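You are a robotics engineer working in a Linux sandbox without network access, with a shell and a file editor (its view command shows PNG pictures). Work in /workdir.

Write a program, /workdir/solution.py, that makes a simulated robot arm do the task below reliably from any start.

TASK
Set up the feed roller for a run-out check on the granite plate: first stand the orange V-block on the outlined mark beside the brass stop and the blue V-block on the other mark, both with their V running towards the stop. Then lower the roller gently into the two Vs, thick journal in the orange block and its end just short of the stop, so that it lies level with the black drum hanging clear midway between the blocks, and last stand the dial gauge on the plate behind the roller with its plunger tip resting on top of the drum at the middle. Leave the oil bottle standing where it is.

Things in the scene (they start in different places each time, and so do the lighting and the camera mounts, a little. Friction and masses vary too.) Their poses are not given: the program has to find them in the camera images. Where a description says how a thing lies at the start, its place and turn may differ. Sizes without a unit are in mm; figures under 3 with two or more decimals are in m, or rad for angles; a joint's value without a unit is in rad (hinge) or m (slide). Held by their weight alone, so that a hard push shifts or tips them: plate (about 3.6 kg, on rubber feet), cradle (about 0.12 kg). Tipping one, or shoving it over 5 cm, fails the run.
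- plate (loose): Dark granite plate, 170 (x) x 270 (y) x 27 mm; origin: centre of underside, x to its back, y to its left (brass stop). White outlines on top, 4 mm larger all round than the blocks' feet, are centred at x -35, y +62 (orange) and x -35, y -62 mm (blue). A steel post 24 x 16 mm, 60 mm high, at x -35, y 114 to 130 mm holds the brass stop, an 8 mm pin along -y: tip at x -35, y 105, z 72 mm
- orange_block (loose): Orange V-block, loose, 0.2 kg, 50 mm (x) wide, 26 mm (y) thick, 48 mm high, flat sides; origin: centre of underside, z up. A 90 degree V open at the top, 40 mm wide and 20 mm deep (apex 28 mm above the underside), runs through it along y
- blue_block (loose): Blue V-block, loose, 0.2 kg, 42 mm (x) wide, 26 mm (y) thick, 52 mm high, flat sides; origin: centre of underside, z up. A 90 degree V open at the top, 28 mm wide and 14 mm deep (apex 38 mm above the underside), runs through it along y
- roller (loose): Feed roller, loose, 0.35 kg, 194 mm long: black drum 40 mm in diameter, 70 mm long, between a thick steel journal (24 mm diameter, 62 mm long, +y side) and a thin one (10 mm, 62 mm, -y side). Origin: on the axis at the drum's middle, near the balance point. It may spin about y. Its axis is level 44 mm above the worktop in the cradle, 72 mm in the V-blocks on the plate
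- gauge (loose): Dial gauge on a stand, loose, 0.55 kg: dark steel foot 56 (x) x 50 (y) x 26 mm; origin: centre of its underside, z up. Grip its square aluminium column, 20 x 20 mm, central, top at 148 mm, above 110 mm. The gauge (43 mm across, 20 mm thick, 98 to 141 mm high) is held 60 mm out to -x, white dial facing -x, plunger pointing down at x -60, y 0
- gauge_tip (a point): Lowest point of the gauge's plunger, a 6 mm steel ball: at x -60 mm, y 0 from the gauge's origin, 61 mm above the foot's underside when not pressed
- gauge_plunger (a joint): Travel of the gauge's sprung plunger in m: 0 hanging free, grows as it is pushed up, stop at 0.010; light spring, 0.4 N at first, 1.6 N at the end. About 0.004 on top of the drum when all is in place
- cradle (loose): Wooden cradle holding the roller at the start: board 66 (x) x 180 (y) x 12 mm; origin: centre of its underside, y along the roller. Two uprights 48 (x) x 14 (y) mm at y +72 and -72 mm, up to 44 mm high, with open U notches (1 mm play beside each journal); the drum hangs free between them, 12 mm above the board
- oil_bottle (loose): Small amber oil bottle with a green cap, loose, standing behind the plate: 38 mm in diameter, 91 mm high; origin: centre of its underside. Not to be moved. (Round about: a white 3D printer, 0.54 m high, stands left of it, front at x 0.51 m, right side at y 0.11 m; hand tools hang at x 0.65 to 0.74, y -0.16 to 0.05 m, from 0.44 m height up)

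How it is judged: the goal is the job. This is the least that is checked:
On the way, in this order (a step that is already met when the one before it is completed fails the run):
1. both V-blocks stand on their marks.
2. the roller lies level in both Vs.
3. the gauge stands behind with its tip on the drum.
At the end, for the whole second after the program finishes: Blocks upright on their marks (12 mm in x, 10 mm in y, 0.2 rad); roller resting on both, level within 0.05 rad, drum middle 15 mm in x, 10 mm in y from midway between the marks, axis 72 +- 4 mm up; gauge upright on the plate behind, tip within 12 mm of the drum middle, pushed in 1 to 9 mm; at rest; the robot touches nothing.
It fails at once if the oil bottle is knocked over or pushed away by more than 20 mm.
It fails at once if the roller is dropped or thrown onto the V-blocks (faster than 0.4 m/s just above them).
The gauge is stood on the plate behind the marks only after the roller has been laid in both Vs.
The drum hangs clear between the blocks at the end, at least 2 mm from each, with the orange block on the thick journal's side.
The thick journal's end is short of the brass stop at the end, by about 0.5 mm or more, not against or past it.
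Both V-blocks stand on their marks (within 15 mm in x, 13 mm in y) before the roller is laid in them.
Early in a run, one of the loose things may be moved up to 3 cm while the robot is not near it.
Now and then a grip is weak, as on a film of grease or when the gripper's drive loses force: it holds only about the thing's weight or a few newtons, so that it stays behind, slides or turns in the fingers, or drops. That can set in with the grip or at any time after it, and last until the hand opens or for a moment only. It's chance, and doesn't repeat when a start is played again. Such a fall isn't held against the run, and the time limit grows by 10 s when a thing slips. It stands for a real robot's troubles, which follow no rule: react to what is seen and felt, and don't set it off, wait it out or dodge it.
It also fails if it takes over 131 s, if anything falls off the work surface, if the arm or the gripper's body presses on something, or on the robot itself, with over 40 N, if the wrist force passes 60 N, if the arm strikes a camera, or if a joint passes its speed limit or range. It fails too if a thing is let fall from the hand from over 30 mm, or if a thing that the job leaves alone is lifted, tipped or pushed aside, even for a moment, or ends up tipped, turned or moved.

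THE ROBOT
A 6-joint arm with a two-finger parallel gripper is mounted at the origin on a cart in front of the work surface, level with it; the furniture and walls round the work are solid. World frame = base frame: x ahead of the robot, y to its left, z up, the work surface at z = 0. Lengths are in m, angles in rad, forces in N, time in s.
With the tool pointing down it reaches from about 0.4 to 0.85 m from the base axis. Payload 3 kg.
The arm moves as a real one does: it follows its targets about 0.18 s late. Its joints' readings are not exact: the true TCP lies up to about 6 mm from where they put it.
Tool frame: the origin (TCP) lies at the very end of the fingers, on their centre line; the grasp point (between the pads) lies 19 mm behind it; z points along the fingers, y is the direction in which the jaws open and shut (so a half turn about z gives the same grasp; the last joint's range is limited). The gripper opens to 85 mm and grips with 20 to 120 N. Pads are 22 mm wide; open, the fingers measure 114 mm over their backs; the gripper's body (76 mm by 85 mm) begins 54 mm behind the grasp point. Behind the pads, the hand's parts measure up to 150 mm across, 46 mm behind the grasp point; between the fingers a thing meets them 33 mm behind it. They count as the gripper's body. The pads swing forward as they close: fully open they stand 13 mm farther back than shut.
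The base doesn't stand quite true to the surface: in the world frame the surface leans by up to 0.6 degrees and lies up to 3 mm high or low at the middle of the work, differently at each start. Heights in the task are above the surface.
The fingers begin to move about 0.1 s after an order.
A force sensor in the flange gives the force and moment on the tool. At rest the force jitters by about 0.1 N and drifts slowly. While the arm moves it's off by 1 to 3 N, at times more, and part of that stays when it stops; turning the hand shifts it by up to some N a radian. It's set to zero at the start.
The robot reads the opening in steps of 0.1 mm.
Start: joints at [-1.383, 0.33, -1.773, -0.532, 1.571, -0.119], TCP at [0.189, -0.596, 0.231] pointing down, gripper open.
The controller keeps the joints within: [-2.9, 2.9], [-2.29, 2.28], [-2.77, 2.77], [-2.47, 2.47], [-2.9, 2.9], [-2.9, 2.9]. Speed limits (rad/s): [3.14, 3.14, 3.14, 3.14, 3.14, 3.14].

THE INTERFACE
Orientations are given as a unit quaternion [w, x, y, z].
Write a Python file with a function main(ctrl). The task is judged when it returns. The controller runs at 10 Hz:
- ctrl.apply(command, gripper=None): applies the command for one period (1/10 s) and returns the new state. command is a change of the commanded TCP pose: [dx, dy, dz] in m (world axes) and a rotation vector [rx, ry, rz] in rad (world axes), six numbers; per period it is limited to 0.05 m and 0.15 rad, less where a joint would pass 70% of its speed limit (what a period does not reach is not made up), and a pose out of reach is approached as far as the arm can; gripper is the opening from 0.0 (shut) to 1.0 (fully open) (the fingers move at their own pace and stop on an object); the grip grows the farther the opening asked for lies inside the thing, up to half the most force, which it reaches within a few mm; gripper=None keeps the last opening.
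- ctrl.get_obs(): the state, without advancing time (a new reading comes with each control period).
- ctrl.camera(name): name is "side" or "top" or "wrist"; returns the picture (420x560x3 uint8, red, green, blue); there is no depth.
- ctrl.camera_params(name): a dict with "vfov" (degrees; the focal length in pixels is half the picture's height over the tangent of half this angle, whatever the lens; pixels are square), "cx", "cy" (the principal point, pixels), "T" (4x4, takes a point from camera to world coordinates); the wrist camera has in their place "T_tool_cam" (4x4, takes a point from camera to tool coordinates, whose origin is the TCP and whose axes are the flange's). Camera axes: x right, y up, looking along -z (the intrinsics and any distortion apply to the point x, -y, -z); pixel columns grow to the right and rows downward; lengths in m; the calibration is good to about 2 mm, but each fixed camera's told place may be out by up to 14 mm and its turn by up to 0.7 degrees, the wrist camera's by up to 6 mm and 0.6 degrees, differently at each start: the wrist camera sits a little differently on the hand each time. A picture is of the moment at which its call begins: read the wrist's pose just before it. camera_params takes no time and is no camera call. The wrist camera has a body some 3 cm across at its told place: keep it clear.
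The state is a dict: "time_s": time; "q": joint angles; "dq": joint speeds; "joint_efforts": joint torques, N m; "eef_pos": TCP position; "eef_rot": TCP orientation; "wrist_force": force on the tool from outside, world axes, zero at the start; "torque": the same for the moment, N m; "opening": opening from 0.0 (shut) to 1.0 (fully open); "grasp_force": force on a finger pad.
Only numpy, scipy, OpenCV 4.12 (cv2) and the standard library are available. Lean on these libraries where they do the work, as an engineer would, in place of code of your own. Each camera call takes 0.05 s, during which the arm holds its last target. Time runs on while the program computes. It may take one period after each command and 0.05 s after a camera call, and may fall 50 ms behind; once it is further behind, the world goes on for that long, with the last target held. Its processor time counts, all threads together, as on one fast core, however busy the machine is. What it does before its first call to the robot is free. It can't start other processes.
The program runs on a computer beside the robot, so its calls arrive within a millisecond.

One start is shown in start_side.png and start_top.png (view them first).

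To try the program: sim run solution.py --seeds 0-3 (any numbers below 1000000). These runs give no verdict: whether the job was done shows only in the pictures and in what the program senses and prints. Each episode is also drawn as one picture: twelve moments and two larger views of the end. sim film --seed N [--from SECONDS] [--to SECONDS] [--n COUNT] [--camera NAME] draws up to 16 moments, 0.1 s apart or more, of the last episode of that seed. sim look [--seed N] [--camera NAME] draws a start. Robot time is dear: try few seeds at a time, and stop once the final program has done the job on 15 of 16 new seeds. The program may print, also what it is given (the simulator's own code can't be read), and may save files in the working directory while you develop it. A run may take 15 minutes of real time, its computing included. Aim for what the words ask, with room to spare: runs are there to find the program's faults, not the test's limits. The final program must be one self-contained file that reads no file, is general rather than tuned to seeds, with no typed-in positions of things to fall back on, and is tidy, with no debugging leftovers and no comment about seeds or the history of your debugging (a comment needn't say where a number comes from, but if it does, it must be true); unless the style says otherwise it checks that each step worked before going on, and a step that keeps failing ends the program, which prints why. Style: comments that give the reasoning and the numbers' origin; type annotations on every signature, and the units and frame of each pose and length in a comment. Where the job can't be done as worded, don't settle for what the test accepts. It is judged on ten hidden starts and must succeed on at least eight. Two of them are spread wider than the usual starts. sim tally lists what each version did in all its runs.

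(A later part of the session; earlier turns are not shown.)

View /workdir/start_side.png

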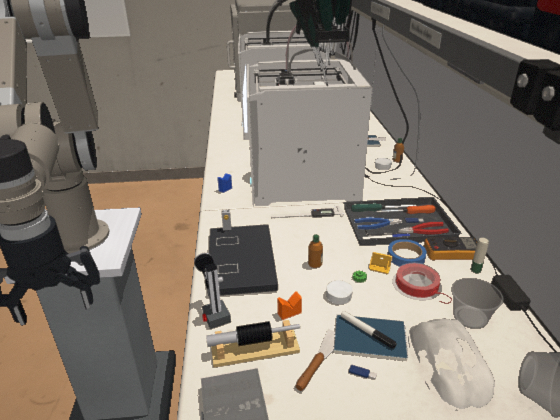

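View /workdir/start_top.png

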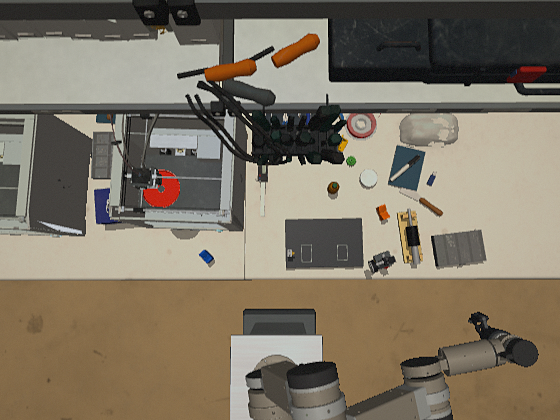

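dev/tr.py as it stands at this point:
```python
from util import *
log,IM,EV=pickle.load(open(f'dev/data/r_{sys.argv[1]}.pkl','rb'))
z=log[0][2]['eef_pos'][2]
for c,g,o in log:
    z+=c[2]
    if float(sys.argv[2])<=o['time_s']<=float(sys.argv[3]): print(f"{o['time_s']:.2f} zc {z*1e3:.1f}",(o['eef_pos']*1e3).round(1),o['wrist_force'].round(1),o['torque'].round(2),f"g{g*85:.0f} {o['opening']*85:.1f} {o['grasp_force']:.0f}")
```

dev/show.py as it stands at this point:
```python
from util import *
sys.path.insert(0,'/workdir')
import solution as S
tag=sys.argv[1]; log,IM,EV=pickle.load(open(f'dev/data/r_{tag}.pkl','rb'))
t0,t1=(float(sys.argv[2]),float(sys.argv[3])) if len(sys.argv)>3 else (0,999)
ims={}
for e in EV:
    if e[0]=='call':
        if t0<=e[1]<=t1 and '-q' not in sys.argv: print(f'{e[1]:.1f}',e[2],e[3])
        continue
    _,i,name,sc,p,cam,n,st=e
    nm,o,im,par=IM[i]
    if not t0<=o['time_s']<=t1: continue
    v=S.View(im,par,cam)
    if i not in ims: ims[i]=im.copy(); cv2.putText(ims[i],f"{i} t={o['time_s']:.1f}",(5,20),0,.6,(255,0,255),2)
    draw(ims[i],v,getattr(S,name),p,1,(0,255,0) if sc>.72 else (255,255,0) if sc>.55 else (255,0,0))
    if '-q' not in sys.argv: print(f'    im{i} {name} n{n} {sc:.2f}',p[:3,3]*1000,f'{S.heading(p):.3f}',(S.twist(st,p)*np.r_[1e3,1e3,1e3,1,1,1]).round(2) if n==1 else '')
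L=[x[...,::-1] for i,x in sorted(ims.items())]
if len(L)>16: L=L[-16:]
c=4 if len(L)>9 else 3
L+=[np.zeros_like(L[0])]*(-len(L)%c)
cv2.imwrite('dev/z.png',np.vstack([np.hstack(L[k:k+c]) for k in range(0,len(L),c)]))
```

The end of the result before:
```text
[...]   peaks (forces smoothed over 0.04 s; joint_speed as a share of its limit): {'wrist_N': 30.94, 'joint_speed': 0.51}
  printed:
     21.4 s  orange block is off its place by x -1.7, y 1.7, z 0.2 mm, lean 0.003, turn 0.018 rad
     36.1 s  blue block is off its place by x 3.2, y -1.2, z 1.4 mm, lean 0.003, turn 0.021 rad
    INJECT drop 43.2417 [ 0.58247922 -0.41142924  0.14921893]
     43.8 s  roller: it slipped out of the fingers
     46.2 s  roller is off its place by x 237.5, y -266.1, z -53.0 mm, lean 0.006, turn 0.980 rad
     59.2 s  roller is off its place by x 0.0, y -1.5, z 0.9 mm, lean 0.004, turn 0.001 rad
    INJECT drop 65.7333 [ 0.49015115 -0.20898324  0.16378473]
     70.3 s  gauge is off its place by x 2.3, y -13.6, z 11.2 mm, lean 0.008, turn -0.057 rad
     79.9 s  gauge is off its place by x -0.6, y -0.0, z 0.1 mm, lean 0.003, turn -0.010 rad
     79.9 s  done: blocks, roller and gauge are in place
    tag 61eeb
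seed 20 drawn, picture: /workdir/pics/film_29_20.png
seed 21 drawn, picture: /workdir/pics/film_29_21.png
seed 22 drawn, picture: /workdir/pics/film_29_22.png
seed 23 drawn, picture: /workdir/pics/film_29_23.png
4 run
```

```bash
cd /workdir; python3 dev/tr.py e92e2 5.2 7; python3 dev/tr.py 7442f 5 8.1|tail -12; python3 dev/show.py e92e2 | tail -22; python3 dev/show.py c8a79 88 99 | grep -v " n1 "; sim film --seed 22 --from 5.5 --to 6.2 --n 2 --camera side;  sim film --seed 22 --from 5.5 --to 6.2 --n 2 --camera top
```

View /workdir/pics/film_29_22.png

View /workdir/pics/film_29_20.png

```text
5.28 zc 200.2 [ 757.5 -306.9  201.3] [ 0.7  0.5 -0.9] [ 0.02 -0.03 -0.02] g85 85.0 0
5.38 zc 200.3 [ 772.4 -301.5  200.9] [ 1.3 -0.2  0. ] [ 0.02 -0.03 -0.02] g85 85.0 0
5.47 zc 200.3 [ 781.  -298.   200.7] [ 0.8 -0.2  1. ] [ 0.01 -0.02 -0.01] g85 85.0 0
5.58 zc 200.3 [ 785.5 -294.4  200.7] [-0.3  0.1  0.2] [-0.   -0.   -0.02] g85 85.0 0
5.67 zc 200.3 [ 788.7 -287.2  200.8] [-1.4 -0.4 -0.5] [-0.04  0.02 -0.01] g85 85.0 0
5.78 zc 200.4 [ 793.4 -273.9  200.8] [-1.4 -0.6  1.1] [-0.05  0.02 -0.01] g85 85.0 0
5.88 zc 200.4 [ 798.2 -253.5  197.4] [ 0.4 -1.5  1.1] [-0.02  0.01 -0.01] g85 85.0 0
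5.97 zc 200.5 [ 803.7 -230.2  196.6] [-0.9  0.7 -0.3] [ 0.02 -0.   -0.03] g85 85.0 0
6.08 zc 200.5 [ 807.8 -210.5  195.4] [-1.7  1.  -0.2] [ 0.03 -0.01 -0.02] g85 85.0 0
6.17 zc 200.5 [ 811.1 -194.9  194.7] [0.4 0.8 0.1] [ 0.02 -0.01  0.  ] g85 85.0 0
6.74 zc 200.3 [ 827.6 -285.3  194.9] [-0.5 -1.7  0.1] [-0.01 -0.01 -0.03] g85 85.0 0
6.84 zc 200.4 [ 826.7 -265.7  195.2] [ 0.3 -1.   0. ] [ 0.   -0.01 -0.03] g85 85.0 0
6.94 zc 200.4 [ 825.3 -243.1  195.4] [ 0.1 -0.3 -1.1] [ 0.01 -0.02 -0.03] g85 85.0 0
7.04 zc 200.4 [ 823.7 -219.3  195.6] [ 1.7  0.3 -0.9] [ 0.03 -0.   -0.04] g85 85.0 0
7.14 zc 200.5 [ 822.  -195.6  195.7] [ 1.1  0.8 -2.3] [ 0.04 -0.   -0.04] g85 85.0 0
7.24 zc 200.5 [ 820.4 -174.3  195.8] [ 1.3  0.3 -1.1] [ 0.06  0.   -0.04] g85 85.0 0
7.34 zc 200.5 [ 819.  -157.5  195.9] [ 1.1 -1.4 -0. ] [ 0.06 -0.   -0.04] g85 85.0 0
7.44 zc 200.5 [ 818.  -145.8  197.1] [ 0.7 -1.  -0.2] [ 0.06  0.   -0.04] g85 85.0 0
7.54 zc 200.5 [ 816.9 -139.3  197.4] [ 0.4 -0.7 -0. ] [ 0.06  0.   -0.05] g85 85.0 0
7.64 zc 200.5 [ 816.2 -137.   197.6] [ 0.3 -0.6  0.4] [ 0.02  0.   -0.04] g85 85.0 0
7.74 zc 200.5 [ 815.8 -136.1  197.7] [ 0.4 -0.9  0.1] [ 0.03 -0.   -0.04] g85 85.0 0
7.84 zc 200.5 [ 815.7 -135.7  197.8] [ 0.8 -0.6  0.4] [ 0.02  0.   -0.03] g85 85.0 0
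    im0 PADS n3 0.75 [-0.5673  1.1984  1.6667] -0.002 
    im1 PLATE n17 0.93 [ 476.052  -112.2099    0.    ] 0.037 
    im2 PLATE n17 0.91 [473.0798 -92.1608   0.    ] 0.047 
    im1 ORANGE n13 0.85 [ 400.647  -304.4177    0.    ] 1.130 
    im2 ORANGE n1 0.83 [ 399.6916 -307.9008    0.    ] 1.112 [-0.96 -3.48  0.    0.    0.   -0.02]
    im1 BLUE n13 0.92 [363.6367 231.8278   0.    ] 1.455 
    im2 BLUE n1 0.89 [364.7331 241.0346   0.    ] 1.523 [1.1  9.21 0.   0.   0.   0.07]
    im1 ROLLER n48 0.83 [ 527.9084 -403.2523   44.    ] 0.986 
    im2 ROLLER n1 0.84 [ 528.9429 -411.35     44.    ] 1.002 [ 1.03 -8.1   0.    0.    0.    0.02]
    im1 GAUGE n48 0.85 [ 654.2945 -204.0349    0.    ] 1.195 
    im2 GAUGE n1 0.84 [ 657.4177 -210.2165    0.    ] 1.209 [ 3.12 -6.18  0.    0.    0.    0.01]
    im1 BOTTLE n1 0.31 [727.8664  64.6803   0.    ] 0.002 [727.87  64.68   0.     0.     0.     0.  ]
    im2 BOTTLE n1 0.00 [704.331   28.1118   0.    ] -0.009 [-23.54 -36.57   0.     0.     0.    -0.01]
    im2 BOTTLE n1 0.84 [ 753.3655 -186.2682    0.    ] 0.029 [ 753.37 -186.27    0.      0.      0.      0.03]
    im1 BOTTLE n1 0.33 [ 737.2871 -177.3382    0.    ] 0.004 [-16.08   8.93   0.     0.     0.    -0.02]
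0.0 look_at ['']
    im3 ROLLER n9 0.95 [ 538.4391 -410.4101   45.1196] 1.034 
    im3 ORANGE n9 0.86 [ 408.3897 -312.5488   -0.3694] 1.057 
    im3 CRADLE n9 0.85 [ 538.2718 -411.6391    2.7777] 1.033 
3.5 look_at ['']
90.1 let_go []
91.1 search_for ['gauge']
91.1 look_at ['']
    im31 GAUGE n48 0.45 [465.721   -0.2795  27.9342] -1.444 
    im31 GAUGE n48 0.43 [581.5101 -25.717   57.9563] 3.114 
    im31 GAUGE n48 0.37 [399.8808   3.6381  52.9859] 1.539 
    im31 GAUGE n48 0.36 [474.4052   1.6905  34.0848] 1.577 
    im31 GAUGE n12 0.39 [458.9959  -2.8426  47.8381] -1.507 
    im31 GAUGE n12 0.44 [489.5896   3.4417  53.7667] -1.381 
    im31 GAUGE n12 0.40 [521.9666  21.4417  63.2092] -1.687 
    im31 GAUGE n12 0.47 [422.8673  25.0358  42.8385] 0.043 
    im31 GAUGE n12 0.56 [413.7449  24.867   55.1392] 0.038 
    im31 GAUGE n12 0.62 [403.0459  28.4318  70.3081] -0.043 
    im32 GAUGE n48 0.71 [716.8647  32.8841   1.2256] -2.965 
    im32 GAUGE n48 0.68 [462.5241   2.6817  58.2256] 0.102 
    im32 GAUGE n48 0.66 [415.2206   1.7559  53.2256] 3.055 
    im32 GAUGE n48 0.67 [ 436.8179 -266.3721   60.9223] 1.507 
96.8 look_at ['']
96.8 plan ['gauge']
96.8 look_at ['']
96.8 search_for ['gauge']
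96.8 look_at ['']
96.8 plan ['gauge']
96.8 look_at ['']
96.8 search_for ['gauge']
96.8 look_at ['']
96.8 plan ['gauge']
96.8 look_at ['']
96.8 search_for ['gauge']
96.8 look_at ['']
96.8 plan ['gauge']
96.8 look_at ['']
96.8 search_for ['gauge']
96.8 look_at ['']
picture: /workdir/pics/part_0_22.png
picture: /workdir/pics/part_1_22.png
```

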